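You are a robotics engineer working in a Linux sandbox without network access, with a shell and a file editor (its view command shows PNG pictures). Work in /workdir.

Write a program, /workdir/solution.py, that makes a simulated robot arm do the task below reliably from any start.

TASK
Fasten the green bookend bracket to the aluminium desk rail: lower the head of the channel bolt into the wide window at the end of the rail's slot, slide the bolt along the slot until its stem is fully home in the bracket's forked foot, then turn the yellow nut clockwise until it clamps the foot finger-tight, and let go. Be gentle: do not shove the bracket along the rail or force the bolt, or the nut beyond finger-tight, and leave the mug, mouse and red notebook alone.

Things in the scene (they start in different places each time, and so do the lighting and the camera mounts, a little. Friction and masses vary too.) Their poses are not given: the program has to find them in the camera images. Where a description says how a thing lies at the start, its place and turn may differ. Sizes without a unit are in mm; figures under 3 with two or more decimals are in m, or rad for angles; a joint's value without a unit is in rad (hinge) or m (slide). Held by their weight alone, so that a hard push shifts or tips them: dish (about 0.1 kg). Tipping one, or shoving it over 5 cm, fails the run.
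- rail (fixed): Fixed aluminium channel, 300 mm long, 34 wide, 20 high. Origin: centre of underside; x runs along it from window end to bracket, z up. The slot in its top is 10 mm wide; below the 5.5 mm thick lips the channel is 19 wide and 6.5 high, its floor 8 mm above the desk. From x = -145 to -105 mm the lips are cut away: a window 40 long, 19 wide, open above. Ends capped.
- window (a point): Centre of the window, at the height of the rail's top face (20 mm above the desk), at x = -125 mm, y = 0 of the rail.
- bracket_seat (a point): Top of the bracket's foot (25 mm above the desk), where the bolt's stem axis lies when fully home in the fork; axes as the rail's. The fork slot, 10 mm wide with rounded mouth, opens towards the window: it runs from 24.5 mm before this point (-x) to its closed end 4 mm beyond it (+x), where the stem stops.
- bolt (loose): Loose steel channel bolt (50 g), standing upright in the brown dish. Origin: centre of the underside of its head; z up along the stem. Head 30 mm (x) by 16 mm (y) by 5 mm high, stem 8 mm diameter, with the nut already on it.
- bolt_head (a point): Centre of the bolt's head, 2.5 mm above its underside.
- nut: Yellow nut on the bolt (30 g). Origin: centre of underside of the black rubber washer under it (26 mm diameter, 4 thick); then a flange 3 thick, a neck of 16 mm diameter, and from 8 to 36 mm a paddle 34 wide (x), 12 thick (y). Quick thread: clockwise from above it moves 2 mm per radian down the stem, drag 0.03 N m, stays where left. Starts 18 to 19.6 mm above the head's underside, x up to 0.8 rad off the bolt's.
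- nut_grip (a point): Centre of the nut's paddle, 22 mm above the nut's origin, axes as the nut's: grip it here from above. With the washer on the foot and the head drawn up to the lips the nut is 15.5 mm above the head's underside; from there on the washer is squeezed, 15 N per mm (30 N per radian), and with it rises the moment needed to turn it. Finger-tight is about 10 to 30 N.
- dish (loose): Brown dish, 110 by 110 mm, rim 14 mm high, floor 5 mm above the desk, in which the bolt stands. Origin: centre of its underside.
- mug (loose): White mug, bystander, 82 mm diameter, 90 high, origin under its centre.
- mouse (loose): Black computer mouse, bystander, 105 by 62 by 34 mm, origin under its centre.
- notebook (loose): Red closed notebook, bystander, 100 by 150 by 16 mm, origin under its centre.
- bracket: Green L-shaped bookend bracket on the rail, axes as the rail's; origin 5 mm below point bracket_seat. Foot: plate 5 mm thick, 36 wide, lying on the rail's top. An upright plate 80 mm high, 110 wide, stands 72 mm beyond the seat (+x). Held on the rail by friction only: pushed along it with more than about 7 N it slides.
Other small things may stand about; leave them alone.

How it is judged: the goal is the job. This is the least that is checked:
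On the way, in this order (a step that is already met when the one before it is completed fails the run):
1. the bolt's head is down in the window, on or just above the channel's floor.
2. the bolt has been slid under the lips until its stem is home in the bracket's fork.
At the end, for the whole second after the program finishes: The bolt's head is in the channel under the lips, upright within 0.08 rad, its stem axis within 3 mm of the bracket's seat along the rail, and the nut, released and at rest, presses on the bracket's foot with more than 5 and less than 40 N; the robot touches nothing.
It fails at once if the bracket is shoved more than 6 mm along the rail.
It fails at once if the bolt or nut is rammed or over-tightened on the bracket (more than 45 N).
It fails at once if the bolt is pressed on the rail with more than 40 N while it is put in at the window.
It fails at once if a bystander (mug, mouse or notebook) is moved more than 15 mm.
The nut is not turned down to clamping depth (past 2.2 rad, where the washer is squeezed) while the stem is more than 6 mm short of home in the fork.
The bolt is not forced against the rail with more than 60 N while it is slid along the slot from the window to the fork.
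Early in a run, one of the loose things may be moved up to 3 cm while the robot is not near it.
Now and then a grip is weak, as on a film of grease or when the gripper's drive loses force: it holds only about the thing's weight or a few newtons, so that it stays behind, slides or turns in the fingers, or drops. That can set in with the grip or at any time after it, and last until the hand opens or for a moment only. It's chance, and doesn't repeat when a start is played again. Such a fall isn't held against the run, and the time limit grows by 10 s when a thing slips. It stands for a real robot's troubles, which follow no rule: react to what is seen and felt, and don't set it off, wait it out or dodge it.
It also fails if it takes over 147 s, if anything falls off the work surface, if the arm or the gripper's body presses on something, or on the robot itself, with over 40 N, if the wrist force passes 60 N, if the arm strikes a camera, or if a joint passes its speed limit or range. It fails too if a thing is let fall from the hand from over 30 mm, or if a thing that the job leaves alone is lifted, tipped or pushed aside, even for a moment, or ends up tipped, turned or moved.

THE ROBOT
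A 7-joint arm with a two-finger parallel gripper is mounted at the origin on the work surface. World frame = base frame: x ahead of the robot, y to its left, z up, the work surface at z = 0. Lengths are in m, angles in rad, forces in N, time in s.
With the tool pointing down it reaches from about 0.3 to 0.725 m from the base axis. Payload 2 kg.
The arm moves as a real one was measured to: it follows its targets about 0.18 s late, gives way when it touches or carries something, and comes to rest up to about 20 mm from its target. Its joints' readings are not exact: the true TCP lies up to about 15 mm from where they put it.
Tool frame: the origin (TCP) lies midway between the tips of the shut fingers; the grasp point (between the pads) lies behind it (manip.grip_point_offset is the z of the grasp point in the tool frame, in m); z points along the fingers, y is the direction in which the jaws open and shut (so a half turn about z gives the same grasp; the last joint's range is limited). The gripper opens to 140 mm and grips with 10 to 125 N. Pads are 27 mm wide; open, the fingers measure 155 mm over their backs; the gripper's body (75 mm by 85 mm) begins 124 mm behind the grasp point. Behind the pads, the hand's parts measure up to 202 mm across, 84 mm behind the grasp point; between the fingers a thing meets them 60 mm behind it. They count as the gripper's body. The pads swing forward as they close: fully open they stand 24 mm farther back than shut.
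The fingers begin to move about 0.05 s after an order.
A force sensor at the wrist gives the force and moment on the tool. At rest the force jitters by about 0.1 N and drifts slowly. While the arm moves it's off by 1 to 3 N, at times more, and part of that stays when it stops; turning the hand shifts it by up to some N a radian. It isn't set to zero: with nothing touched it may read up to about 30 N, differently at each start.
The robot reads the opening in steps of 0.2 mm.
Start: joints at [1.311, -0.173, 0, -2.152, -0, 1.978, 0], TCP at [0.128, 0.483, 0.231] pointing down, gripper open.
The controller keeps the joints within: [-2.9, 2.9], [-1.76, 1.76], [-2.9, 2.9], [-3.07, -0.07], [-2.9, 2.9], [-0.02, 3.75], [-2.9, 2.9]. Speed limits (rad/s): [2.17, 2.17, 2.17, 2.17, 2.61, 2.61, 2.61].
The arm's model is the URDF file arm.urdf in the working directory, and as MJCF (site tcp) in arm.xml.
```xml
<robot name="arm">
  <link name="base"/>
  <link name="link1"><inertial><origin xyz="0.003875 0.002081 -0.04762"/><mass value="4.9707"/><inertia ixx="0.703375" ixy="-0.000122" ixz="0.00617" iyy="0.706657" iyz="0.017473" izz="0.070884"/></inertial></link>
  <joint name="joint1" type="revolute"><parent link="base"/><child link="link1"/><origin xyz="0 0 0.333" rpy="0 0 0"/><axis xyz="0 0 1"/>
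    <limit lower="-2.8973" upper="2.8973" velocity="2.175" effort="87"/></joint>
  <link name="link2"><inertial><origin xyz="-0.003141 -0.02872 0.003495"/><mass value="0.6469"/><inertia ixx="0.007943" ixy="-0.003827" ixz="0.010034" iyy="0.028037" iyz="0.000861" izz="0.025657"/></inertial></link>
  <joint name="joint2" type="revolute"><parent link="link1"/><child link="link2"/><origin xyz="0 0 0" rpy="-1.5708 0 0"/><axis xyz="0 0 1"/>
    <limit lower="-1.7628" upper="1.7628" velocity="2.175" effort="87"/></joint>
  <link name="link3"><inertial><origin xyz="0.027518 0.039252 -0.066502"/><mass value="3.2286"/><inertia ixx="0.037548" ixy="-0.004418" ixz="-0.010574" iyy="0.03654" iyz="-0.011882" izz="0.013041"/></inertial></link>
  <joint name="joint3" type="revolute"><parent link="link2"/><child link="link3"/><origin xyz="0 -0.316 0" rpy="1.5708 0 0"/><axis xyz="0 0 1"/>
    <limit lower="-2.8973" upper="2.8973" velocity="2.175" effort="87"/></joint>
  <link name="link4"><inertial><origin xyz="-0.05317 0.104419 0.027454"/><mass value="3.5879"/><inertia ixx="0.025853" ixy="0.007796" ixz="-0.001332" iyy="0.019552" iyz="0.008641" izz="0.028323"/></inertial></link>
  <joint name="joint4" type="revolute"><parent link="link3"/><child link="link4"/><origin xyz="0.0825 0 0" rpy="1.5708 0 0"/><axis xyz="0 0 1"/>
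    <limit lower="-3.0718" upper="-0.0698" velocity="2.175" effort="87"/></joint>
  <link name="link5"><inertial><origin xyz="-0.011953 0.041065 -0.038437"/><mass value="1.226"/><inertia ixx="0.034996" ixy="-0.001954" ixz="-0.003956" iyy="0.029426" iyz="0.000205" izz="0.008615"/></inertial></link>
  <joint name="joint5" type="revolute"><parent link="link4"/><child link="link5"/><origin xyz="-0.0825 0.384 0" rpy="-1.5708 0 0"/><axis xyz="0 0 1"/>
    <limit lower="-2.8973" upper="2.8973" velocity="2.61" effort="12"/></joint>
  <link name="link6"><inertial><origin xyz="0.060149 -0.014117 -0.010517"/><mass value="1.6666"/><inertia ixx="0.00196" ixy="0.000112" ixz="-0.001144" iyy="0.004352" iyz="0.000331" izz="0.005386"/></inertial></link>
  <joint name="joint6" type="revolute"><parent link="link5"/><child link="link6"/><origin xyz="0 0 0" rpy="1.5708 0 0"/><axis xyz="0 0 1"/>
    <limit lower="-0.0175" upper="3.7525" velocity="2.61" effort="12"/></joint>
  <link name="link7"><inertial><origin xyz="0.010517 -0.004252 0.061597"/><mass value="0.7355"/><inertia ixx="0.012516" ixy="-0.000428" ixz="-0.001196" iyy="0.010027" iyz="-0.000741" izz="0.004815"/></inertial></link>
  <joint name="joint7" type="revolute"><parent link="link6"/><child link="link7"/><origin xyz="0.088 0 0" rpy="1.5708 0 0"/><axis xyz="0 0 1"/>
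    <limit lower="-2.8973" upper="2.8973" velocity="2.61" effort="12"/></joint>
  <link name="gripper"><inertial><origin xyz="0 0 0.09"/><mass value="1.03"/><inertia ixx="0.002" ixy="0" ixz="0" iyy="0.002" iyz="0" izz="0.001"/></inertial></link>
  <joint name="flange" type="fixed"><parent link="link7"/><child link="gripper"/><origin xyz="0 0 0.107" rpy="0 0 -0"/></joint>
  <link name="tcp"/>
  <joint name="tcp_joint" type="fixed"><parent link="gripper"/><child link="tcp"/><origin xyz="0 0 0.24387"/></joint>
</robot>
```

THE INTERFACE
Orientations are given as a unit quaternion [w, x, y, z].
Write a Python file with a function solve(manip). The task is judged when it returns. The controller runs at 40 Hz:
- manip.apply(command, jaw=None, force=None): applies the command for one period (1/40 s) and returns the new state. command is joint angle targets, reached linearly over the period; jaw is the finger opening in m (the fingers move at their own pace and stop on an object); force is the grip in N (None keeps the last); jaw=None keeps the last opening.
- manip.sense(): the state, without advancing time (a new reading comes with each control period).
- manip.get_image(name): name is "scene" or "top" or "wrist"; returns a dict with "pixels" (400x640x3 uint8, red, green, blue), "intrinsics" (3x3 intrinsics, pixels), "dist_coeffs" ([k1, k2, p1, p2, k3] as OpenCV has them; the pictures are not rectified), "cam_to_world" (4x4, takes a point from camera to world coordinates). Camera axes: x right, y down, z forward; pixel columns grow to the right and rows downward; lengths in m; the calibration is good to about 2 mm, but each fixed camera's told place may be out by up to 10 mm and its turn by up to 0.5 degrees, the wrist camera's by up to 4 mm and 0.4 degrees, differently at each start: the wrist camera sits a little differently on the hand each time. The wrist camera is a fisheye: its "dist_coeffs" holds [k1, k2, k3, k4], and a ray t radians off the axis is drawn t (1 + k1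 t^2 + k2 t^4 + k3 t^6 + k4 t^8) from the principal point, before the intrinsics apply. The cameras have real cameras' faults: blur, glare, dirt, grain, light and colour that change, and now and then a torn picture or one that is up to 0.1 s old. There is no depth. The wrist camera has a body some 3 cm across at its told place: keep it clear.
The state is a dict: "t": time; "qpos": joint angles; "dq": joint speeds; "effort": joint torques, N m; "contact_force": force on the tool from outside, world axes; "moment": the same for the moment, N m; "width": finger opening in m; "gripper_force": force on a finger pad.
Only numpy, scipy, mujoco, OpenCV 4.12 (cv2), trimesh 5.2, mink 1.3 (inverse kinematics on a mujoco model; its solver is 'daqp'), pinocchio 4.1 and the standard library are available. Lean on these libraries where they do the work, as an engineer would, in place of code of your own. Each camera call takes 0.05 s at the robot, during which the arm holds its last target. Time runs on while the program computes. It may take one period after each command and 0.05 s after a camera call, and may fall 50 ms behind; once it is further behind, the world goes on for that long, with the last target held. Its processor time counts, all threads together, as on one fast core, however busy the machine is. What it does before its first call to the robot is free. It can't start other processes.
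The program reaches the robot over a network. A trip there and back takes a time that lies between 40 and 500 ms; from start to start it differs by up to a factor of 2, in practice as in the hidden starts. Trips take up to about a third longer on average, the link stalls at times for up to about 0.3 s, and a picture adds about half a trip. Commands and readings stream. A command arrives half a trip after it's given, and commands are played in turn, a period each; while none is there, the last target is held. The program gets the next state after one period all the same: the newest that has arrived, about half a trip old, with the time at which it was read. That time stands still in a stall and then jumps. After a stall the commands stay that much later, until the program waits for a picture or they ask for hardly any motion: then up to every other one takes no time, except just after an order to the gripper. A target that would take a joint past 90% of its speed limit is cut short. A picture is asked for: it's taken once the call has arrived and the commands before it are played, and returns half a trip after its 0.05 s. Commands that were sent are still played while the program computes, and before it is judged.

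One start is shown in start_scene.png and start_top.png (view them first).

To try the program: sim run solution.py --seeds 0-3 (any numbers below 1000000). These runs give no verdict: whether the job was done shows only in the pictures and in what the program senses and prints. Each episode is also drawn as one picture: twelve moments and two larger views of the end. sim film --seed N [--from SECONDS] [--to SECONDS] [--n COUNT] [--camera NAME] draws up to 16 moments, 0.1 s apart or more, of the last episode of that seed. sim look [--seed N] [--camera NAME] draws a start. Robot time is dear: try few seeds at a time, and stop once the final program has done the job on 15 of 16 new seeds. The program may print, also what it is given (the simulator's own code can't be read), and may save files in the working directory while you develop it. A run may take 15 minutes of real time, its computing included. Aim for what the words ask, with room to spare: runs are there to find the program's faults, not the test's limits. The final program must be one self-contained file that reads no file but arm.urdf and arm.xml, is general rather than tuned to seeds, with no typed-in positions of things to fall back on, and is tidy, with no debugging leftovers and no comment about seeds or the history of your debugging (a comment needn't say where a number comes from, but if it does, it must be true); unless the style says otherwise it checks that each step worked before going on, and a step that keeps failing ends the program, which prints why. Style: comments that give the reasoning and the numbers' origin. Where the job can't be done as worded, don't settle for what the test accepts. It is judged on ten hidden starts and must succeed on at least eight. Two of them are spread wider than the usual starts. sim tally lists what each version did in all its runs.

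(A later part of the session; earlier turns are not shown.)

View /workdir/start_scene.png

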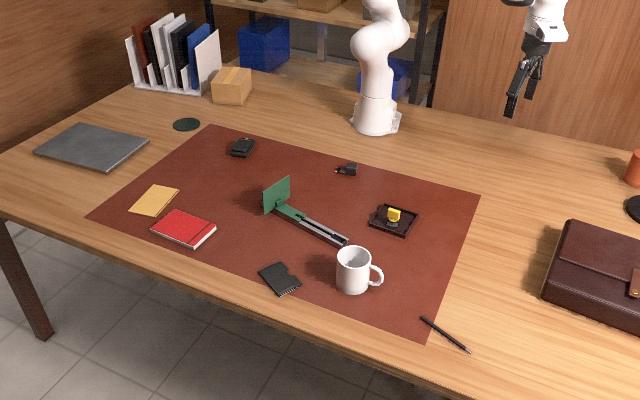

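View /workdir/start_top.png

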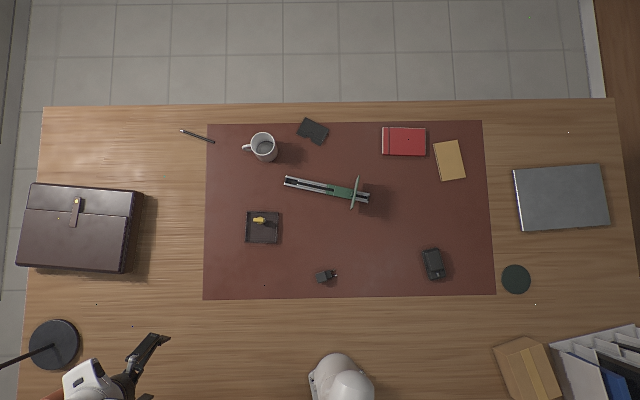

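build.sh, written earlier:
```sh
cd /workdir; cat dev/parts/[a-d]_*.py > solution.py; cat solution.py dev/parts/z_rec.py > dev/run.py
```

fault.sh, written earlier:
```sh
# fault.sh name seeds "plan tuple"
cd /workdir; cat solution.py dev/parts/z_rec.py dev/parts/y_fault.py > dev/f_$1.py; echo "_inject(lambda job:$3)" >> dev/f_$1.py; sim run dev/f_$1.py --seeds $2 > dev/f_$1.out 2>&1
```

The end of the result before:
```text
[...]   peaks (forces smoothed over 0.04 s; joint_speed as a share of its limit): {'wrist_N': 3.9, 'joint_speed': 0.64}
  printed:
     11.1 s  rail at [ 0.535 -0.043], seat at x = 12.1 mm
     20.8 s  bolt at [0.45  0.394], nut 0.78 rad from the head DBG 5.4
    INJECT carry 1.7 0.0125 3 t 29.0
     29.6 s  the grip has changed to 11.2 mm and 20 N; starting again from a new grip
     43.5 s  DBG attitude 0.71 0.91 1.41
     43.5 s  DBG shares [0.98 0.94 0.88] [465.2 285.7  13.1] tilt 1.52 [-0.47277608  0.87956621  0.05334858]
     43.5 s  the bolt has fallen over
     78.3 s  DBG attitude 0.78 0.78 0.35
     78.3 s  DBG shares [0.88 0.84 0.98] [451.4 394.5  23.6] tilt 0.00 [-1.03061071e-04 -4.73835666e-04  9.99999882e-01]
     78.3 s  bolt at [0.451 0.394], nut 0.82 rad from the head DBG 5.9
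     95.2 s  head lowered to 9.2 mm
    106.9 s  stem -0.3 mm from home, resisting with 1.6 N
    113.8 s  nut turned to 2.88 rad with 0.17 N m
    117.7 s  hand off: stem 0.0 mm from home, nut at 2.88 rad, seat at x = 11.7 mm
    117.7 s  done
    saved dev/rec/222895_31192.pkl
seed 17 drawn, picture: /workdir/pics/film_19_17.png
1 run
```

```bash
cd /workdir && sim film --seed 17 --from 29 --to 70 --n 16 --camera scene; python3 dev/forces.py dev/rec/222895_31192.pkl 26 72
```

```text
picture: /workdir/pics/part_0_17.png
```

View /workdir/pics/part_0_17.png

View /workdir/m2.png

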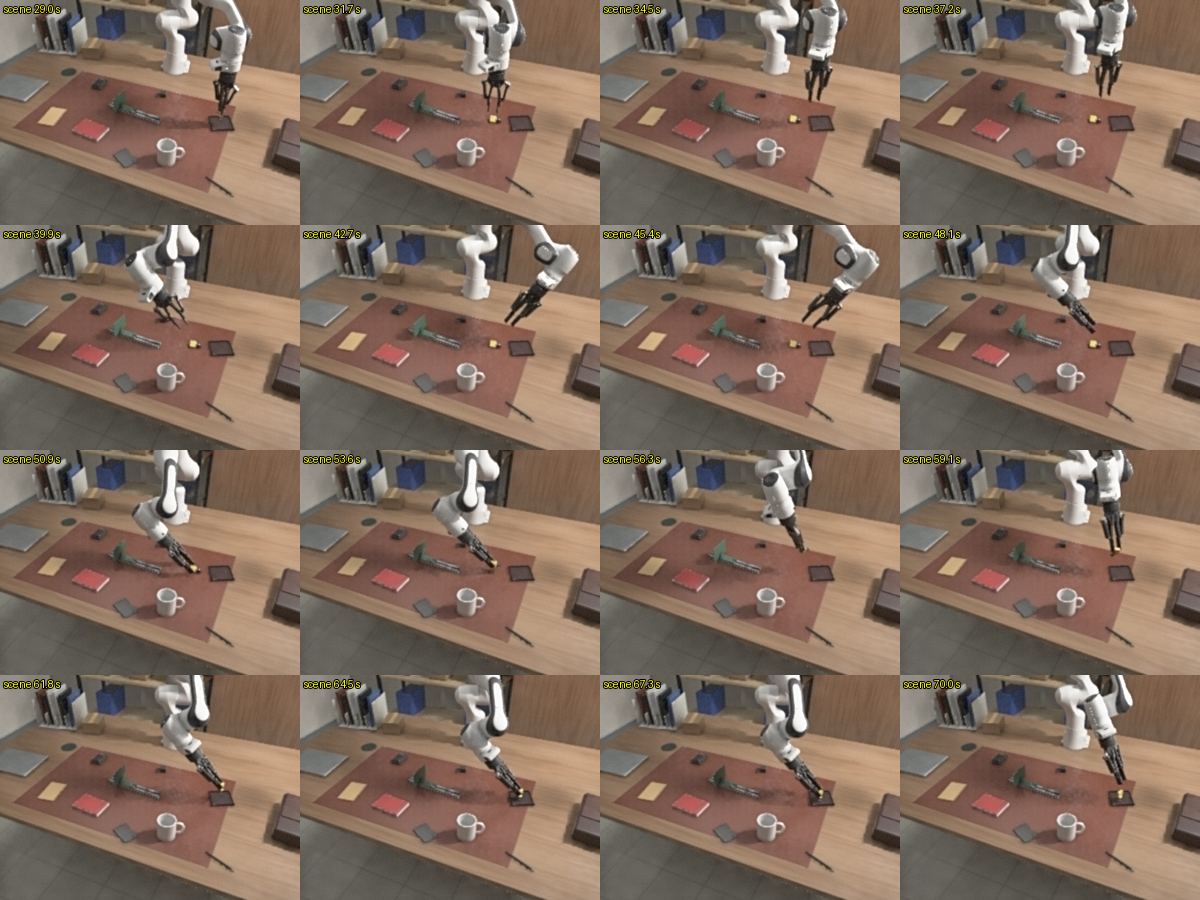

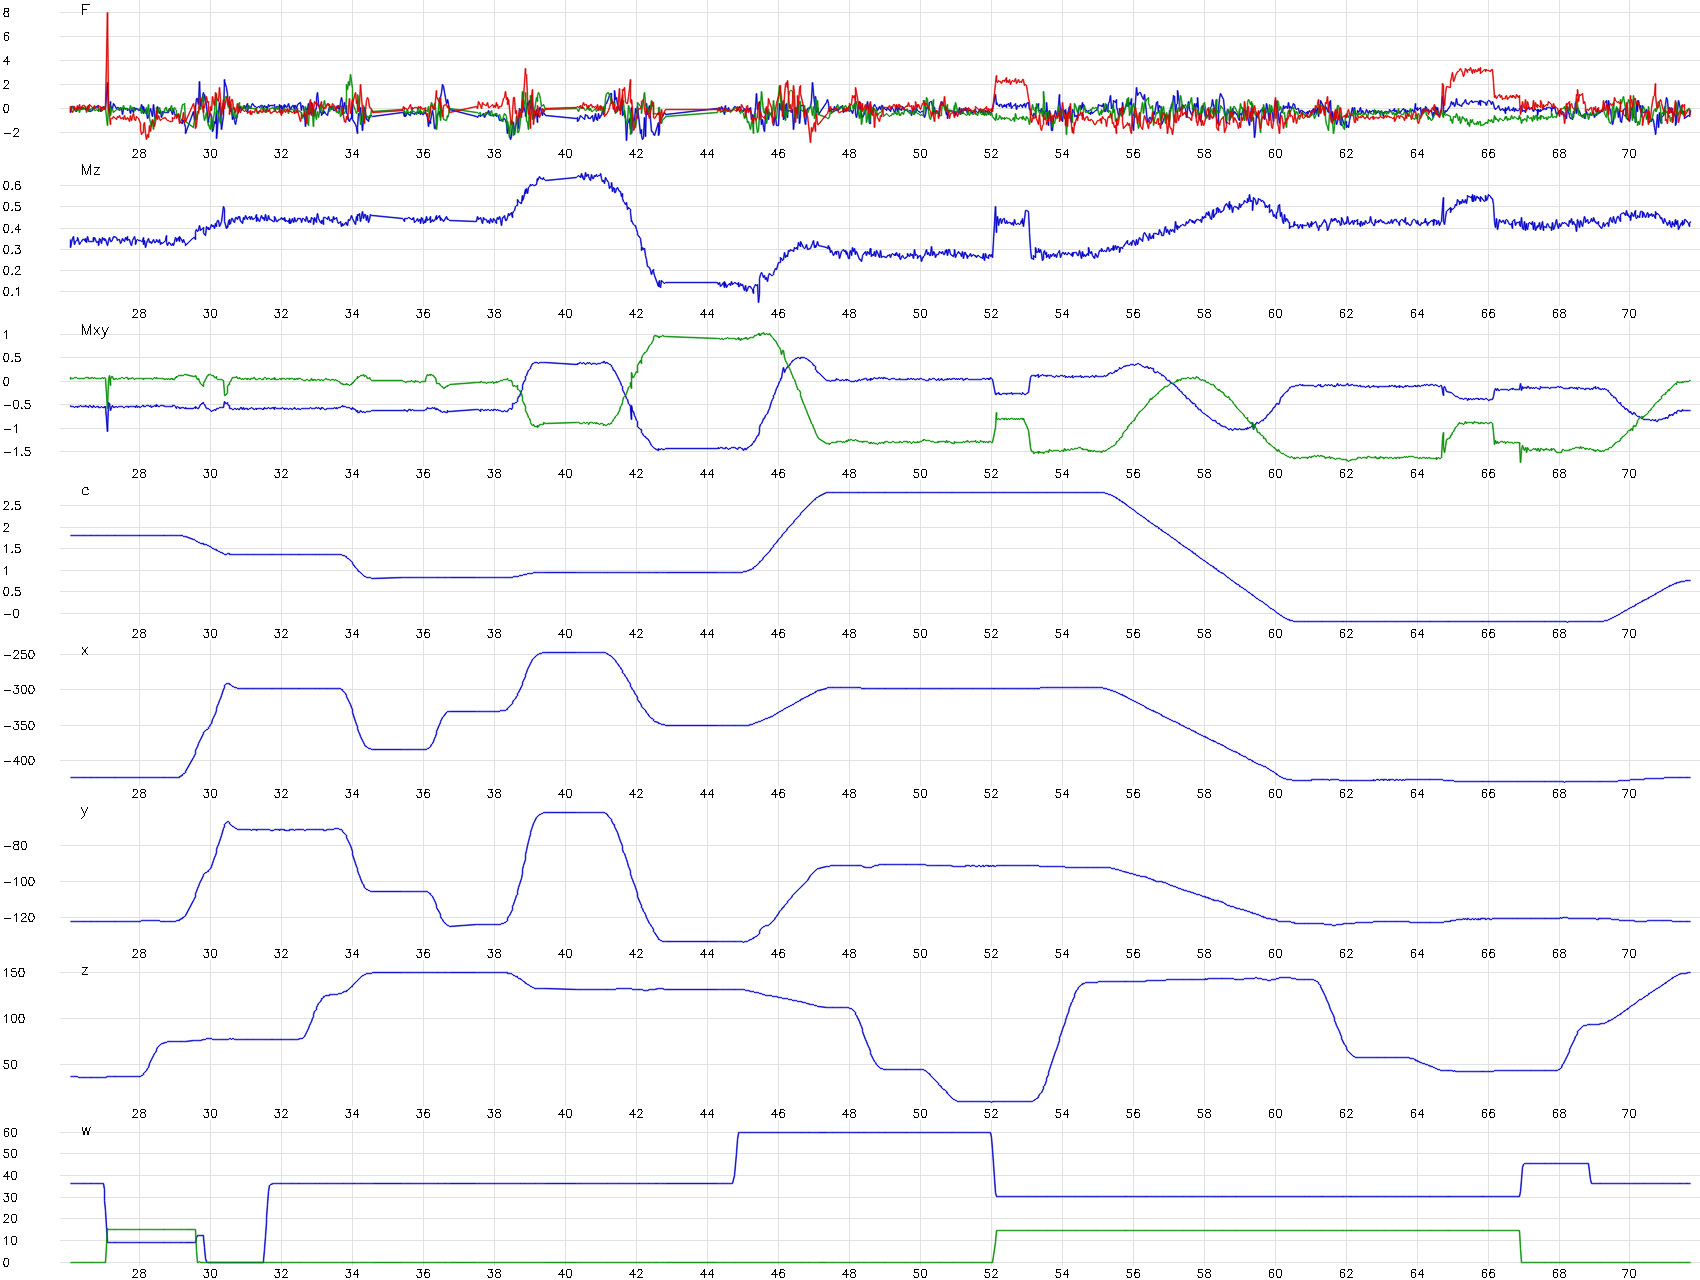

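```bash
cd /workdir && python3 - <<'EOF'
import sys;sys.path.insert(0,'/workdir/dev');from ed import F
b=F('b')
b.sub("(-2.92, -0.55)","(-3.05, -0.55)")
b.sub("# Keep off the stretched and the folded elbow, and off the straight wrist at pi.","# Keep off the singular poses: the stretched elbow, and the straight wrist at pi.")
b.sub("    # Round figures close to a least-squares fit of the measured torques to the following error.\n","    # The customary gains for such a controller; the measured torques bear them out.\n")
b.sub("# First guesses in N m, read off the same measurements.","# First guesses in N m, rounded from measured torques.")
b.sub("1.0, 0.6, 0.55, 0.5]","1.0, 0.8, 0.55, 0.5]")
d=F('d')
d.between("        self.say(f\"DBG attitude","        if fallen_overlap","")
d.between("        self.say(f\"DBG shares","        if sorted(shares)","")
d.sub(" DBG {evidence.max()/np.median(evidence):.1f}","")
d.sub("        if fallen_overlap > upright_overlap + 0.02 and tilt_of(fallen) > 0.25:","        # Tilted less than about 0.4 rad, the bolt drops back on to its head.\n        if fallen_overlap > upright_overlap + 0.02 and tilt_of(fallen) > 0.4:")
d.sub('''        target = shift(*transform(nut, NUT_MIDDLE)) @ turn(bearing_of(nut) + yaw) @ DOWN
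        for share in (1, 0.6, 0):
            with contextlib.suppress(OutOfReach):
                self.arm.move(target @ pose(rotvec=(share * lean, 0, 0)) @ shift(z=-0.11))
''','''        target = shift(*transform(nut, NUT_MIDDLE)) @ turn(bearing_of(nut) + yaw) @ DOWN
        for angle in (lean, 0.6 * lean, 0):
            distance = (0.135 - target[2, 3]) / np.cos(angle)  # both fingers above the tall things
            with contextlib.suppress(OutOfReach):
                self.arm.move(target @ pose(rotvec=(angle, 0, 0)) @ shift(z=-distance))
''')
d.sub('''                _, y, z = self.nut_on_rail()[:3, 3]
                self.in_channel = abs(y) < 3 * MM and z < RAIL_TOP + 12 * MM and self.short_of_home() > 0
                self.in_channel &= self.nut_on_rail()[0, 3] > WINDOW_X - 10 * MM
''','''                # It may have dropped into the window. On top of the rail the nut would be 39 mm up.
                x, y, z = self.nut_on_rail()[:3, 3]
                self.in_channel = abs(x - WINDOW_X) < 10 * MM and abs(y) < 4 * MM and z < 33 * MM
''')
d.sub('''        arm.settle()
        self.grip_width = arm.state["width"]
''','''        arm.settle()
        if arm.state["width"] > widths[1] or arm.state["gripper_force"] < self.GRIP_FORCE / 2:
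            arm.settle()  # the order may have been held up on the link
        self.grip_width = arm.state["width"]
''')
d.between("    def route(","    def set_down",'''    def route(self, goal):
        """Waypoints for the TCP with the bolt: up, then to goal; high if something is in the way."""
        start = shift(z=max(self.CARRY_HEIGHT - self.head_height(), 5 * MM)) @ self.arm.tcp
        if min(self.clearance(p, 0.03) for p in np.linspace(start[:3, 3], goal[:3, 3], 20)) > 0:
            return [start, goal]
        return [shift(z=0.07) @ start, shift(z=0.07) @ goal, goal]

''')
d.sub("self.route(shift(z=30 * MM) @ stance @ inv(scene.nut()), 5 * MM)","self.route(shift(z=30 * MM) @ stance @ inv(scene.nut()))")
d.sub('''self.route(self.holding_head_at(WINDOW_X, 0, self.CARRY_HEIGHT),
                                     max(self.CARRY_HEIGHT - self.head_height(), 15 * MM))''','''self.route(self.holding_head_at(WINDOW_X, 0, self.CARRY_HEIGHT))''')
d.between("            self.move_bolt(self.holding_head_at(WINDOW_X, y, CHANNEL","            self.move_bolt(shift(z=5",'''            arm.move(self.holding_head_at(WINDOW_X, y, CHANNEL_FLOOR - 4 * MM, yaw), 0.015,
                     lambda: self.support() > 4)
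            arm.settle()
            self.check_grip()
            self.say(f"head lowered to {self.head_height() / MM:.1f} mm")
            if self.head_height() < (CHANNEL_FLOOR + RAIL_TOP) / 2:
                self.in_channel, self.angle = True, self.scene.twist
                if not firm:
                    raise Setback("the bolt slid in the fingers on the way")
                return
''')
d.sub('''            if not firm:
                raise Setback("the bolt has moved in the fingers")
            short, resistance = self.short_of_home(), self.resistance()
''','''            short, resistance = self.short_of_home(), self.resistance()
            if not firm or short < -2 * MM:  # only a slipping hand gets past the seat
                raise Setback("the bolt has moved in the fingers")
''')
d.sub('f"hand off: stem','f"hands off, the stem is')
d.sub('''        self.angle = 0.4  # of the nut, as last known while the bolt is in the channel
''','''        self.angle = 0.4  # of the nut, as last known; at first the middle of its starting range
        self.mug = self.facing = self.moment_swing = None  # set by survey()
        self.zero_force = self.zero_moment = None  # set by tare()
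        self.grip_width = self.width_tolerance = None  # set with each grip
''')
EOF
sh dev/build.sh; awk 'length>100{print FILENAME": "FNR": "length}' solution.py; cat -n solution.py | sed -n 255,640p
```

```bash
cd /workdir; sh dev/fault.sh a 18 "('insert',0.6,.02,6)" & sh dev/fault.sh b 19 "('carry',0.3,.0125,40)" & sh dev/fault.sh c 20 "('carry',3.0,.02,6)" & wait; cat dev/f_[abc].out
```

```text
solution.py: 428: 109
solution.py: 515: 106
solution.py: 592: 109
solution.py: 767: 103
solution.py: 780: 101
solution.py: 828: 106
solution.py: 951: 101
solution.py: 1073: 103
solution.py: 1220: 101
solution.py: 1279: 103
   255	        spin = wrap(yaw_of(goal) - yaw_of(start))
   256	        wrist = self.reference[6] + bearing_of(goal) - bearing_of(start) - spin
   257	        spin += wrist - wrap(wrist)
   258	        travel = goal[:3, 3] - start[:3, 3]
   259	        lean = difference(start, turn(-spin) @ goal)[1]
   260	        distance = np.linalg.norm(travel)
   261	        count = int(max(distance / 0.04, np.linalg.norm(lean) / 0.15, abs(spin) / 0.4)) + 2
   262	        poses = []
   263	        for u in np.arange(1, count + 1) / count:
   264	            poses.append(turn(u * spin) @ pose(rotvec=u * lean) @ start)
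   265	            poses[-1][:3, 3] = start[:3, 3] + u * travel
   266	        return poses
   267	
   268	    def move(self, goal, speed=0.3, stop=None):
   269	        distance = np.linalg.norm(goal[:3, 3] - self.forward(self.reference + self.offsets)[:3, 3])
   270	        return self.follow(self.line(goal), distance / speed, stop)
   271	
   272	    def settle(self):
   273	        """Wait until the last command has been played and the readings show the arm at rest."""
   274	        start = self.state["t"]
   275	        while self.state["t"] < start + 2.5:
   276	            self.tick()
   277	            if self.state["t"] > start + self.trip + 0.35 and np.abs(self.mean("dq")).max() < 0.002:
   278	                break
   279	        self.rest(4)
   280	
   281	    def rest(self, readings):
   282	        """Take the arm's place as the new reference and let friction hold it there."""
   283	        K, _, weight, _ = self.dynamics(self.q, 0, 0)
   284	        if np.abs(self.mean("dq", readings)).max() < 0.005:
   285	            slack = K @ (self.command - self.q) - (self.mean("effort", readings) - weight)
   286	            self.slack += readings / (readings + 4) * np.clip(slack - self.slack, -0.3, 0.3)
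   287	        self.heading[:] = 0
   288	        self.reference = self.anchor = self.q
   289	
   290	    def miss(self, goal):
   291	        """How far the TCP is from goal. Height counts half, a rotation by its effect 50 mm away."""
   292	        offset, rotation = difference(self.tcp, goal)
   293	        return max(np.linalg.norm(offset * [1, 1, 0.5]), 50 * MM * np.linalg.norm(rotation))
   294	
   295	    def place(self, goal, speed=0.05, tolerance=0.5 * MM):
   296	        """Move to goal in free air, and correct up to three times."""
   297	        for _ in range(4):
   298	            self.move(goal, speed)
   299	            self.settle()
   300	            if self.miss(goal) < tolerance:
   301	                break
   302	
   303	    def picture(self, name):
   304	        """A picture with the arm at rest. The wait for it doubles as the wait of settle()."""
   305	        moving = self.heading.any()
   306	        if moving:
   307	            self.hold(0.45)
   308	        start = self.state["t"]
   309	        image = self.manip.get_image(name)
   310	        self.states.append(self.manip.sense())
   311	        # A picture takes one and a half trips and 0.05 s.
   312	        self.trip += 0.4 * (np.clip((self.state["t"] - start - 0.05) / 1.5, 0.04, 0.7) - self.trip)
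   313	        if moving:
   314	            self.rest(1)
   315	        return image
   316	
   317	
   318	# ------------------------------------------------------------------------------------------------
   319	# Shapes, all from the task's description
   320	# ------------------------------------------------------------------------------------------------
   321	
   322	RAIL_TOP, FOOT_TOP, CHANNEL_FLOOR = 20 * MM, 25 * MM, 8 * MM
   323	WINDOW_X = -125 * MM
   324	FORK_LENGTH = 24.5 * MM
   325	PITCH = 2 * MM  # per rad
   326	NUT_START_HEIGHT = 19.6 * MM  # above the head's underside, when nut and head are in line
   327	
   328	
   329	def box(xs, ys, zs):
   330	    return np.array(list(itertools.product(xs, ys, zs))) * MM
   331	
   332	
   333	def cylinder(radius, zs):
   334	    angles = np.arange(20) * np.pi / 10
   335	    return np.array([(radius * np.cos(a), radius * np.sin(a), z) for a in angles for z in zs]) * MM
   336	
   337	
   338	# The paddle's edges look rounded; a bevel of 1 mm fits the pictures best.
   339	PADDLE = np.vstack([box((-17, 17), (-5, 5), (9, 35)), box((-16, 16), (-6, 6), (9, 35)),
   340	                    box((-16, 16), (-5, 5), (8, 36))])
   341	YELLOW_PARTS = [PADDLE, cylinder(13, (4, 7)), cylinder(8, (7, 8))]
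   342	NUT_PARTS = YELLOW_PARTS + [cylinder(13, (0, 4))]
   343	NUT_MIDDLE = np.array([0, 0, 18 * MM])
   344	HEAD = box((-15, 15), (-8, 8), (0, 5))
   345	
   346	
   347	def head_in_nut(twist):
   348	    """Pose of the bolt when the nut has been turned clockwise by twist from in line with it."""
   349	    return shift(z=PITCH * max(twist, 0) - NUT_START_HEIGHT) @ turn(twist)
   350	
   351	
   352	def finger_parts(width):
   353	    """Convex parts, in the tool frame, that generously cover the fingers in the wrist picture."""
   354	    y = width / 2 / MM
   355	    pad = box((-14, 14), (y, y + 8.5), (-70, 0.5))
   356	    knuckle = box((-14, 14), (y + 2, y + 22), (-80, -48))
   357	    links = np.vstack([box((-15, 15), (y + 4, y + 38), (-66,)), box((-19, 19), (12, 62), (-140,))])
   358	    return [part * [1, side, 1] for part in (pad, knuckle, links) for side in (-1, 1)]
   359	
   360	
   361	# An edge sample is a row: point, direction along the edge, direction out of the part, and the
   362	# channel of View.channels in which the part is higher than what lies beyond the edge.
   363	BRIGHT, GREEN, NOT_RED, YELLOW = range(4)
   364	
   365	
   366	def flat_edges(corners, z, colour, step):
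   367	    """Samples of a level outline (mm, the part lying to its left) and of its mirror image in y."""
   368	    rows = []
   369	    for a, b in itertools.pairwise(np.array(corners, float)):
   370	        length = np.linalg.norm(b - a)
   371	        dx, dy = (b - a) / length
   372	        count = max(1, int(length / step))
   373	        for u in (np.arange(count) + 0.75) / (count + 0.5):
   374	            x, y = (a + u * (b - a)) * MM
   375	            rows += [[x, side * y, z, dx, side * dy, 0, dy, -side * dx, 0, colour]
   376	                     for side in (1, -1)]
   377	    return np.array(rows)
   378	
   379	
   380	def rail_edges(seat):
   381	    end = min(seat - FORK_LENGTH, 0) / MM - 6
   382	    return np.vstack([flat_edges([(-150, -17), (end, -17)], RAIL_TOP, BRIGHT, 5),
   383	                      flat_edges([(end, -5), (-105, -5)], RAIL_TOP, BRIGHT, 5),
   384	                      flat_edges([(-105, -5), (-105, -9.5)], RAIL_TOP, BRIGHT, 1.1),
   385	                      flat_edges([(-105, -9.5), (-145, -9.5)], RAIL_TOP, BRIGHT, 3),
   386	                      flat_edges([(-150, -9.5), (-150, -17)], RAIL_TOP, BRIGHT, 1.5)])
   387	
   388	
   389	# The prongs end in half rounds as wide as they are, 13 mm.
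   390	PRONG_TIP = [(-18 - 6.5 * np.cos(a), -11.5 - 6.5 * np.sin(a)) for a in np.linspace(-0.8, 0.8, 7)]
   391	BRACKET_EDGES = np.vstack([flat_edges([(4, 0), (4, -4.5)], FOOT_TOP, BRIGHT, 1.1),
   392	                           flat_edges([(4, -5), (-18, -5)], FOOT_TOP, BRIGHT, 4),
   393	                           flat_edges(PRONG_TIP, FOOT_TOP, NOT_RED, 5),
   394	                           flat_edges([(-18, -18), (40, -18)], FOOT_TOP, GREEN, 6)])
   395	
   396	
   397	# ------------------------------------------------------------------------------------------------
   398	# Vision
   399	# ------------------------------------------------------------------------------------------------
   400	
   401	def yellowness(rgb):
   402	    """High on the nut; near or below zero on wood, mat, bracket and anything grey."""
   403	    red, green, blue = np.moveaxis(rgb, -1, 0)
   404	    return np.minimum(red, green) - blue - np.abs(red - green)
   405	
   406	
   407	def greenness(rgb):
   408	    red, green, blue = np.moveaxis(rgb, -1, 0)
   409	    return green - np.maximum(red, (red + blue) / 2)
   410	
   411	
   412	def sample(image, pixels):
   413	    u, v = np.moveaxis(pixels.astype(np.float32), -1, 0)
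   414	    return cv2.remap(image, u, v, cv2.INTER_CUBIC, borderMode=cv2.BORDER_REPLICATE)
   415	
   416	
   417	class View:
   418	    """One picture and its camera. Poses named `seen` are those of a thing in the camera's frame."""
   419	
   420	    def __init__(self, arm, name):
   421	        image = arm.picture(name)
   422	        self.rgb = cv2.GaussianBlur(image["pixels"].astype(np.float32), (0, 0), 0.8)
   423	        red, green, blue = np.moveaxis(self.rgb, -1, 0)
   424	        yellow = np.minimum(red, green) - blue
   425	        self.channels = np.dstack([green, green - red, -red, yellow])
   426	        # For a wide search. As a share of the brightness, and capped at that of a washed-out face,
   427	        # all faces of the nut are equally yellow, so no crease is taken for its outline.
   428	        self.hue = np.clip(100 * (yellow - 0.3 * np.abs(red - green)) / (np.minimum(red, green) + 25), 0, 30)
   429	        self.hue_channels = np.dstack([self.channels[..., :YELLOW], self.hue])
   430	        self.matrix = np.array(image["intrinsics"], float)
   431	        self.distortion = np.array(image["dist_coeffs"], float)
   432	        self.lens = cv2.fisheye if name == "wrist" else cv2
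   433	        self.told = np.array(image["cam_to_world"], float)
   434	        self.q, self.width = arm.q, arm.state["width"]
   435	        self.mount = inv(arm.forward(self.q)) @ self.told
   436	
   437	    def project(self, seen, points):
   438	        """Wrist camera only."""
   439	        if not len(points):
   440	            return np.zeros((0, 2))
   441	        points = transform(seen, points)
   442	        flat = points[:, :2] / np.maximum(points[:, 2:], 0.02)
   443	        return cv2.fisheye.distortPoints(flat[None], self.matrix, self.distortion)[0]
   444	
   445	    def point_at(self, camera, pixel, z):
   446	        """Where the ray through a pixel is at height z."""
   447	        flat = self.lens.undistortPoints(np.array([[pixel]], float), self.matrix, self.distortion)
   448	        ray = camera[:3, :3] @ np.append(flat, 1)
   449	        return camera[:3, 3] + ray * (z - camera[2, 3]) / ray[2]
   450	
   451	    def plan(self, seen, xs, ys, step):
   452	        """The plane z = 0 of a frame as a map: columns run along x, rows along y."""
   453	        to_ray = seen[:3, [0, 1, 3]] @ [[step, 0, xs[0]], [0, step, ys[0]], [0, 0, 1]]
   454	        size = [round((high - low) / step) + 1 for low, high in (xs, ys)]
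   455	        maps = self.lens.initUndistortRectifyMap(self.matrix, self.distortion, np.eye(3),
   456	                                                 inv(to_ray), size, cv2.CV_32FC1)
   457	        return cv2.remap(self.rgb, *maps, cv2.INTER_LINEAR, borderMode=cv2.BORDER_REPLICATE)
   458	
   459	    def silhouette(self, seen, parts, margin=0):
   460	        mask = np.zeros(self.rgb.shape[:2], np.uint8)
   461	        for part in parts:
   462	            hull = cv2.convexHull(np.round(self.project(seen, part) * 8).astype(np.int32))
   463	            cv2.fillConvexPoly(mask, hull, 1, shift=3)
   464	        return cv2.dilate(mask, None, iterations=margin) if margin else mask
   465	
   466	    def clear(self, pixels, hidden):
   467	        """Which of the points lie in the picture and off the mask `hidden`."""
   468	        u, v = np.round(pixels).astype(int).T
   469	        rows, columns = hidden.shape
   470	        inside = (u > 3) & (u < columns - 4) & (v > 3) & (v < rows - 4)
   471	        return inside & (hidden[v.clip(0, rows - 1), u.clip(0, columns - 1)] == 0)
   472	
   473	    def outline(self, seen, parts, colour, step=1.5 * MM):
   474	        """Edge samples of the joint outline of convex parts."""
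   475	        hulls = [cv2.convexHull(self.project(seen, part).astype(np.float32), returnPoints=False)
   476	                 for part in parts]
   477	        rows = []
   478	        for k, (part, hull) in enumerate(zip(parts, hulls)):
   479	            corners, samples = part[hull.ravel()], []
   480	            for a, b in zip(corners, np.roll(corners, -1, axis=0)):
   481	                length = np.linalg.norm(b - a)
   482	                # Corners are rounded, and edges that point at the camera are seen short.
   483	                seen_length = np.linalg.norm(np.cross(seen[:3, :3] @ (b - a), seen[:3, 3]))
   484	                count = max(1, int(seen_length / np.linalg.norm(seen[:3, 3]) / step) - 1)
   485	                for u in (np.arange(count) + 1) / (count + 1):
   486	                    point = a + u * (b - a)
   487	                    samples.append([*point, *(b - a) / length, *(point - part.mean(0)), colour])
   488	            samples = np.array(samples)
   489	            others = self.silhouette(seen, parts[:k] + parts[k + 1:], margin=1)
   490	            rows.append(samples[self.clear(self.project(seen, samples[:, :3]), others)])
   491	        return np.vstack(rows)
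   492	
   493	    def normals(self, seen, edges):
   494	        """Where the edge samples should appear, and their outward normals in the picture."""
   495	        points = edges[:, :3]
   496	        pixels, along, out = np.split(self.project(seen, np.vstack(
   497	            [points, points + MM * edges[:, 3:6], points + 0.01 * edges[:, 6:9]])), 3)
   498	        normals = (along - pixels)[:, ::-1] * [1, -1]
   499	        normals *= np.sign(np.sum(normals * (out - pixels), axis=1, keepdims=True))
   500	        return pixels, normals / (np.linalg.norm(normals, axis=1, keepdims=True) + 1e-9)
   501	
   502	    def find_edges(self, seen, edges, radius):
   503	        """The steepest fall within `radius` pixels of each sample: place, normal, whether found."""
   504	        pixels, normals = self.normals(seen, edges)
   505	        steps = np.arange(-radius - 1, radius + 1.25, 0.5)
   506	        line = pixels[:, None] + steps[:, None] * normals[:, None]
   507	        aside = normals[:, None, ::-1] * [1, -1]
   508	        channels = self.hue_channels if radius > 2 else self.channels
   509	        values = sum(sample(channels, line + k * aside) for k in (-1, 0, 1)) / 3
   510	        profile = values[np.arange(len(edges)), :, edges[:, 9].astype(int)]
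   511	        fall = profile[:, :-2] - profile[:, 2:]
   512	        best = fall[:, 1:-1].argmax(1)
   513	        before, peak, after = (fall[np.arange(len(best)), best + k] for k in range(3))
   514	        found = (peak >= np.maximum(before, after)) & (peak > max(2, 0.1 * np.median(peak)))
   515	        offsets = steps[best + 2] + 0.25 * (before - after) / np.minimum(before - 2 * peak + after, -1e-3)
   516	        return pixels + offsets[:, None] * normals, normals, found
   517	
   518	
   519	def match_rail(view, camera, anchor, yaws, xs, ys):
   520	    """Search about the frame `anchor` for the window end of the rail: (likeness, rail's pose).
   521	
   522	    xs and ys bound the window's place in the anchor's frame, turned by each of the yaws.
   523	    """
   524	    step = 2 * MM
   525	    x, y = np.meshgrid(np.arange(-40, 91, 2.0), np.abs(np.arange(-28, 29, 2.0)))
   526	    hollow = (y < 5) & (x > -20) | (y < 9.5) & (np.abs(x) < 20)
   527	    template = np.where((y < 17) & (x > -25), np.where(hollow, -0.2, 1), 0).astype(np.float32)
   528	    template = cv2.GaussianBlur(template, (0, 0), 0.8)
   529	    best = (-1, None)
   530	    for yaw in yaws:
   531	        frame = anchor @ turn(yaw)
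   532	        plan = view.plan(inv(camera) @ frame @ shift(z=RAIL_TOP), np.add(xs, (-0.04, 0.09)),
   533	                         np.add(ys, (-0.028, 0.028)), step)
   534	        scores = cv2.matchTemplate(plan[..., 1] + plan[..., 2], template, cv2.TM_CCOEFF_NORMED)
   535	        _, score, _, (column, row) = cv2.minMaxLoc(scores)
   536	        if score > best[0]:
   537	            best = score, frame @ shift(xs[0] + column * step - WINDOW_X, ys[0] + row * step)
   538	    return best
   539	
   540	
   541	def match_seat(view, camera, rail):
   542	    """The seat's x on the rail, from where the bright lips give way to the green prongs."""
   543	    first = WINDOW_X + 40 * MM
   544	    plan = view.plan(inv(camera) @ rail @ shift(z=FOOT_TOP), (first, 0.12), (-0.014, 0.014), MM)
   545	    green = greenness(plan)[np.r_[0:7, 22:29]].mean(0)
   546	    rise = np.correlate(green, np.repeat([-1.0, 1.0], 25), "valid")
   547	    return first + (rise.argmax() + 24) * MM + FORK_LENGTH
   548	
   549	
   550	def peaks(score, count, spacing):
   551	    """Columns and rows of the highest peaks of a map."""
   552	    score = score.copy()
   553	    for _ in range(count):
   554	        peak = cv2.minMaxLoc(score)[3]
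   555	        cv2.circle(score, peak, spacing, float(score.min()), -1)
   556	        yield peak
   557	
   558	
   559	class Overview:
   560	    """Rough places, to a centimetre or two, from a fixed camera."""
   561	
   562	    XS, YS, STEP = (0.15, 0.85), (-0.6, 0.6), 3 * MM  # the part of the desk that can be reached
   563	
   564	    def __init__(self, view):
   565	        self.view = view
   566	        self.plan = view.plan(inv(view.told) @ shift(z=0.04), self.XS, self.YS, self.STEP)
   567	
   568	    def place(self, peak):
   569	        return np.array([self.XS[0], self.YS[0]]) + self.STEP * np.array(peak)
   570	
   571	    def rail(self):
   572	        """Tries every direction about the greenest spots: (likeness, rail's pose, seat's x)."""
   573	        view, green = self.view, cv2.GaussianBlur(greenness(self.plan), (0, 0), 5)
   574	        score, rail = max((match_rail(view, view.told, shift(*self.place(peak)),
   575	                                      np.arange(0, 2 * np.pi, 0.07), (-0.32, -0.1), (-0.03, 0.03))
   576	                           for peak in peaks(green, 2, 30)), key=lambda match: match[0])
   577	        score, rail = match_rail(view, view.told, rail @ shift(WINDOW_X),
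   578	                                 np.arange(-0.08, 0.09, 0.02), (-0.01, 0.01), (-0.01, 0.01))
   579	        return score, rail, match_seat(view, view.told, rail)
   580	
   581	    def nuts(self):
   582	        """Small yellow spots, the likeliest first. The top-hat drops anything over 40 mm wide."""
   583	        yellow = cv2.GaussianBlur(np.maximum(yellowness(self.plan), 0), (0, 0), 1.2)
   584	        spots = cv2.morphologyEx(yellow, cv2.MORPH_TOPHAT, np.ones((13, 13), np.uint8))
   585	        return [self.place(peak) for peak in peaks(spots, 3, 25)]
   586	
   587	    def mug(self):
   588	        """The whitest patch that is wider than the rail and narrower than 13 cm."""
   589	        white = cv2.GaussianBlur(self.plan[..., 2] - 0.6 * self.plan[..., 0], (0, 0), 2)
   590	        wide, wider = (cv2.morphologyEx(white, cv2.MORPH_OPEN, np.ones((n, n), np.uint8))
   591	                       for n in (15, 43))
   592	        return self.place(next(peaks(cv2.GaussianBlur((wide - wider) * self.plan[..., 2], (0, 0), 6), 1, 1)))
   593	
   594	
   595	class Scene:
   596	    """Iterated extended Kalman filter on edges in the wrist pictures.
   597	
   598	    Seeing the fixed rail from several sides separates the camera's mount and the joints' offsets
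   599	    from the places of the things, so the estimates share one frame with the TCP that Arm steers.
   600	    """
   601	
   602	    MOUNT, JOINTS, RAIL, SEAT, NUT = slice(0, 6), slice(6, 13), slice(13, 16), 16, slice(17, 23)
   603	    # Drawn afresh for each picture: a wobble of the camera; the pixels by which blur and glare
   604	    # swell each thing; and how shading shifts the nut's outline and changes its size, which
   605	    # therefore says little about its distance.
   606	    WOBBLE, SWELL, SHADING = slice(23, 29), {"rail": 29, "bracket": 30, "nut": 31}, slice(32, 35)
   607	    PER_PICTURE = [0.15 * MM] * 3 + [4e-4] * 3 + [0.4] * 3 + [0.3 * MM, 0.3 * MM, 0.03]
   608	    GOOD_SHARE = 0.65  # of the edge samples near the model; clean views mostly give over 0.8
   609	    EDGE_NOISE = 0.6  # pixels; several times the scatter, as neighbouring samples err alike
   610	
   611	    def __init__(self, arm):
   612	        self.arm = arm
   613	        self.x = np.zeros(35)
   614	        self.P = np.eye(35)
   615	        # The mount is out by up to 4 mm and 0.007 rad; 15 mm at the TCP is some 0.01 rad a joint.
   616	        self.restart(self.MOUNT, 0, [2.3 * MM] * 3 + [0.004] * 3)
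   617	        self.restart(self.JOINTS, 0, 0.01)
   618	        self.nut_guess = np.eye(4)  # in the tool frame while it is held, else in the world
   619	        self.held = False
   620	        self.twist = 0.4
   621	
   622	    def restart(self, index, mean, sigma):
   623	        self.x[index] = mean
   624	        self.P[index, :] = self.P[:, index] = 0
   625	        diagonal = np.arange(len(self.x))[index]
   626	        self.P[diagonal, diagonal] = np.square(sigma)
   627	
   628	    def loosen(self, index, sigma):
   629	        diagonal = np.arange(len(self.x))[index]
   630	        self.P[diagonal, diagonal] += np.square(sigma)
   631	
   632	    def guess_rail(self, rail, seat):
   633	        self.restart(self.RAIL, [*rail[:2, 3], yaw_of(rail)], [0.02, 0.02, 0.1])
   634	        self.restart(self.SEAT, seat, 0.01)
   635	
   636	    def guess_nut(self, nut, sigma, held=False):
   637	        self.nut_guess, self.held = nut, held
   638	        self.restart(self.NUT, 0, sigma)
   639	
   640	    def face_nut(self, yaw):
```

```text
seed 18: ran (99.74 s, 4.55 s of it while the program computed)
  peaks (forces smoothed over 0.04 s; joint_speed as a share of its limit): {'wrist_N': 4.13, 'joint_speed': 0.62}
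  printed:
     11.6 s  rail at [ 0.648 -0.067], seat at x = 51.4 mm
     21.3 s  bolt at [0.448 0.394], nut 0.72 rad from the head
    INJECT insert 0.6 0.02 6 t 33.8
     39.5 s  the grip has changed to -0.0 mm and 0 N; starting again from a new grip
     50.5 s  the bolt's outline does not fit; starting again from a new grip
     61.2 s  the bolt's outline does not fit; starting again from a new grip
     72.0 s  the bolt's outline does not fit; starting again from a new grip
     82.7 s  the bolt's outline does not fit; starting again from a new grip
     93.5 s  the bolt's outline does not fit; starting again from a new grip
     95.7 s  giving up: six grips were not enough
    saved dev/rec/223122_3580.pkl
seed 18 drawn, picture: /workdir/pics/film_24_18.png
1 run
seed 19: ran (79.73 s, 1.66 s of it while the program computed)
  peaks (forces smoothed over 0.04 s; joint_speed as a share of its limit): {'wrist_N': 7.03, 'joint_speed': 0.62}
  printed:
     10.5 s  rail at [0.567 0.034], seat at x = 16.9 mm
     19.6 s  bolt at [0.411 0.251], nut 0.50 rad from the head
    INJECT carry 0.3 0.0125 40 t 25.9
     26.3 s  the grip has changed to 11.7 mm and 6 N; starting again from a new grip
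     40.8 s  bolt at [0.411 0.248], nut 0.48 rad from the head
     55.9 s  head lowered to 9.2 mm
     67.2 s  stem -0.5 mm from home, resisting with 1.3 N
     74.8 s  nut turned to 2.88 rad with 0.19 N m
     78.2 s  hands off, the stem is -0.3 mm from home, nut at 2.86 rad, seat at x = 16.4 mm
     78.2 s  done
    saved dev/rec/223085_3579.pkl
seed 19 drawn, picture: /workdir/pics/film_23_19.png
1 run
seed 20: ran (118.62 s, 2.54 s of it while the program computed)
  peaks (forces smoothed over 0.04 s; joint_speed as a share of its limit): {'wrist_N': 4.42, 'joint_speed': 0.63}
  printed:
     10.9 s  rail at [ 0.574 -0.008], seat at x = 22.7 mm
     20.2 s  bolt at [0.36 0.24], nut 0.06 rad from the head
    INJECT carry 3.0 0.02 6 t 29.6
     30.1 s  the grip has changed to 11.5 mm and 14 N; starting again from a new grip
     41.7 s  the bolt has fallen over
     76.4 s  bolt at [0.362 0.241], nut 0.04 rad from the head
     92.7 s  head lowered to 9.1 mm
    104.5 s  stem -0.5 mm from home, resisting with 1.7 N
    113.3 s  nut turned to 2.88 rad with 0.18 N m
    117.0 s  hands off, the stem is -0.0 mm from home, nut at 2.87 rad, seat at x = 22.1 mm
    117.0 s  done
    saved dev/rec/223136_3575.pkl
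seed 20 drawn, picture: /workdir/pics/film_22_20.png
1 run
```

```bash
cd /workdir && python3 - <<'EOF'
import pickle,cv2,numpy as np
o=[]
log,ims,fits=pickle.load(open('dev/rec/223122_3580.pkl','rb'));print([(f['i'],round(f['share'],2)) for f in fits]);print([(i,round(x[2]['t'],1)) for i,x in enumerate(ims)])
for i in range(8,14):o.append(cv2.resize(ims[i][1]['pixels'][120:280,200:400,::-1],None,fx=3,fy=3,interpolation=cv2.INTER_CUBIC))
cv2.imwrite('m2.png',np.vstack([np.hstack(o[:3]),np.hstack(o[3:])]))
EOF
cat > dev/t_att.py <<'EOF'
import sys,pickle
exec(open('solution.py').read().replace('        shares = [scene.fit','        print(upright_overlap,fallen_overlap,tilt_of(fallen),len(sights))\n        shares = [scene.fit').replace('        if sorted(shares)','        print(shares)\n        if sorted(shares)'))
np.set_printoptions(precision=3,suppress=True,linewidth=200)
class A(Arm):
    def picture(s,n):s.states=[s.cur[2]];return s.cur[1]
rows=[]
for arg in sys.argv[1:]:
    fn,i=arg.split(':');i=int(i);log,ims,fits=pickle.load(open('dev/rec/'+fn+'.pkl','rb'));a=A();a.states=[ims[i][2]];j=Job(a);sc=j.scene
    f=[f for f in fits if f['i']<i][-1];sc.x,sc.P=f['x'].copy(),f['P'].copy();a.offsets=sc.x[6:13].copy();V=[]
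    for k in range(3):a.cur=ims[i+k];V.append(View(a,'wrist'))
    a.states=[ims[i][2]];m=[sc.match_nut(V[0],b,[shift(z=IN_DISH)@turn(y) for y in np.arange(16)*np.pi/16]) for b in sc.yellow_blobs(V[0],a.tcp[:2,3],.13)];o,p=max(m,key=lambda x:x[0].max());sc.guess_nut(p[o.argmax()],[.01]*6)
    try:j.find_attitude(V)
    except Setback as e:print(e)
    print(arg,j.nut_on_rail()[:3,3]*1e3,'tilt',tilt_of(sc.nut()));pics=[]
    for v in V:
        fr=sc.frames(v);c=v.project(fr['nut'],NUT_MIDDLE[None])[0];M=np.array([[3,0,150-3*c[0]],[0,3,150-3*c[1]]]);pic=cv2.warpAffine(v.rgb[...,::-1].astype(np.uint8),M,(300,300),flags=cv2.INTER_CUBIC)
        for b in sc.yellow_blobs(v,sc.nut()[:2,3],.04)[:1]:cv2.drawContours(pic,cv2.findContours(cv2.warpAffine(b,M,(300,300)),cv2.RETR_LIST,cv2.CHAIN_APPROX_NONE)[0],-1,(255,255,0))
        for p in v.project(fr['nut'],sc.visible_edges(v,fr,'nut')[:,:3]):cv2.circle(pic,tuple(np.round(M@[*p,1]).astype(int)),1,(255,0,255),-1)
        pics.append(pic)
    rows.append(np.hstack(pics))
cv2.imwrite('m.png',np.vstack(rows))
EOF
python3 dev/t_att.py 223122_3580:9 223122_3580:12
```

View /workdir/m2.png

View /workdir/m.png

```text
[(1, np.float64(1.0)), (2, np.float64(1.0)), (3, np.float64(1.0)), (4, np.float64(0.79)), (5, np.float64(0.98)), (6, np.float64(1.0)), (7, np.float64(1.0)), (8, np.float64(1.0)), (11, np.float64(0.57)), (11, np.float64(0.26)), (11, np.float64(0.44)), (14, np.float64(0.73)), (14, np.float64(0.29)), (14, np.float64(0.6)), (17, np.float64(0.68)), (17, np.float64(0.35)), (17, np.float64(0.61)), (20, np.float64(0.66)), (20, np.float64(0.32)), (20, np.float64(0.63)), (23, np.float64(0.68)), (23, np.float64(0.37)), (23, np.float64(0.64))]
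[(0, 0.5), (1, 5.3), (2, 8.5), (3, 11.6), (4, 15.4), (5, 18.1), (6, 21.3), (7, 24.4), (8, 33.7), (9, 44.6), (10, 47.3), (11, 50.5), (12, 55.3), (13, 58.0), (14, 61.2), (15, 66.0), (16, 68.8), (17, 72.0), (18, 76.8), (19, 79.6), (20, 82.7), (21, 87.7), (22, 90.3), (23, 93.5)]
0.7273544017889453 0.8292252219240811 0.5533161099163253 3
[np.float64(0.5660377358490566), np.float64(0.2631578947368421), np.float64(0.4444444444444444)]
the bolt's outline does not fit
223122_3580:9 [-163.955  -49.877   18.967] tilt 0.5533161099163253
0.7164407820271618 0.8326825668154944 0.5533161099163253 3
[np.float64(0.7321428571428571), np.float64(0.2894736842105263), np.float64(0.6)]
the bolt's outline does not fit
223122_3580:12 [-163.212  -49.621   12.267] tilt 0.4489639463833939
```

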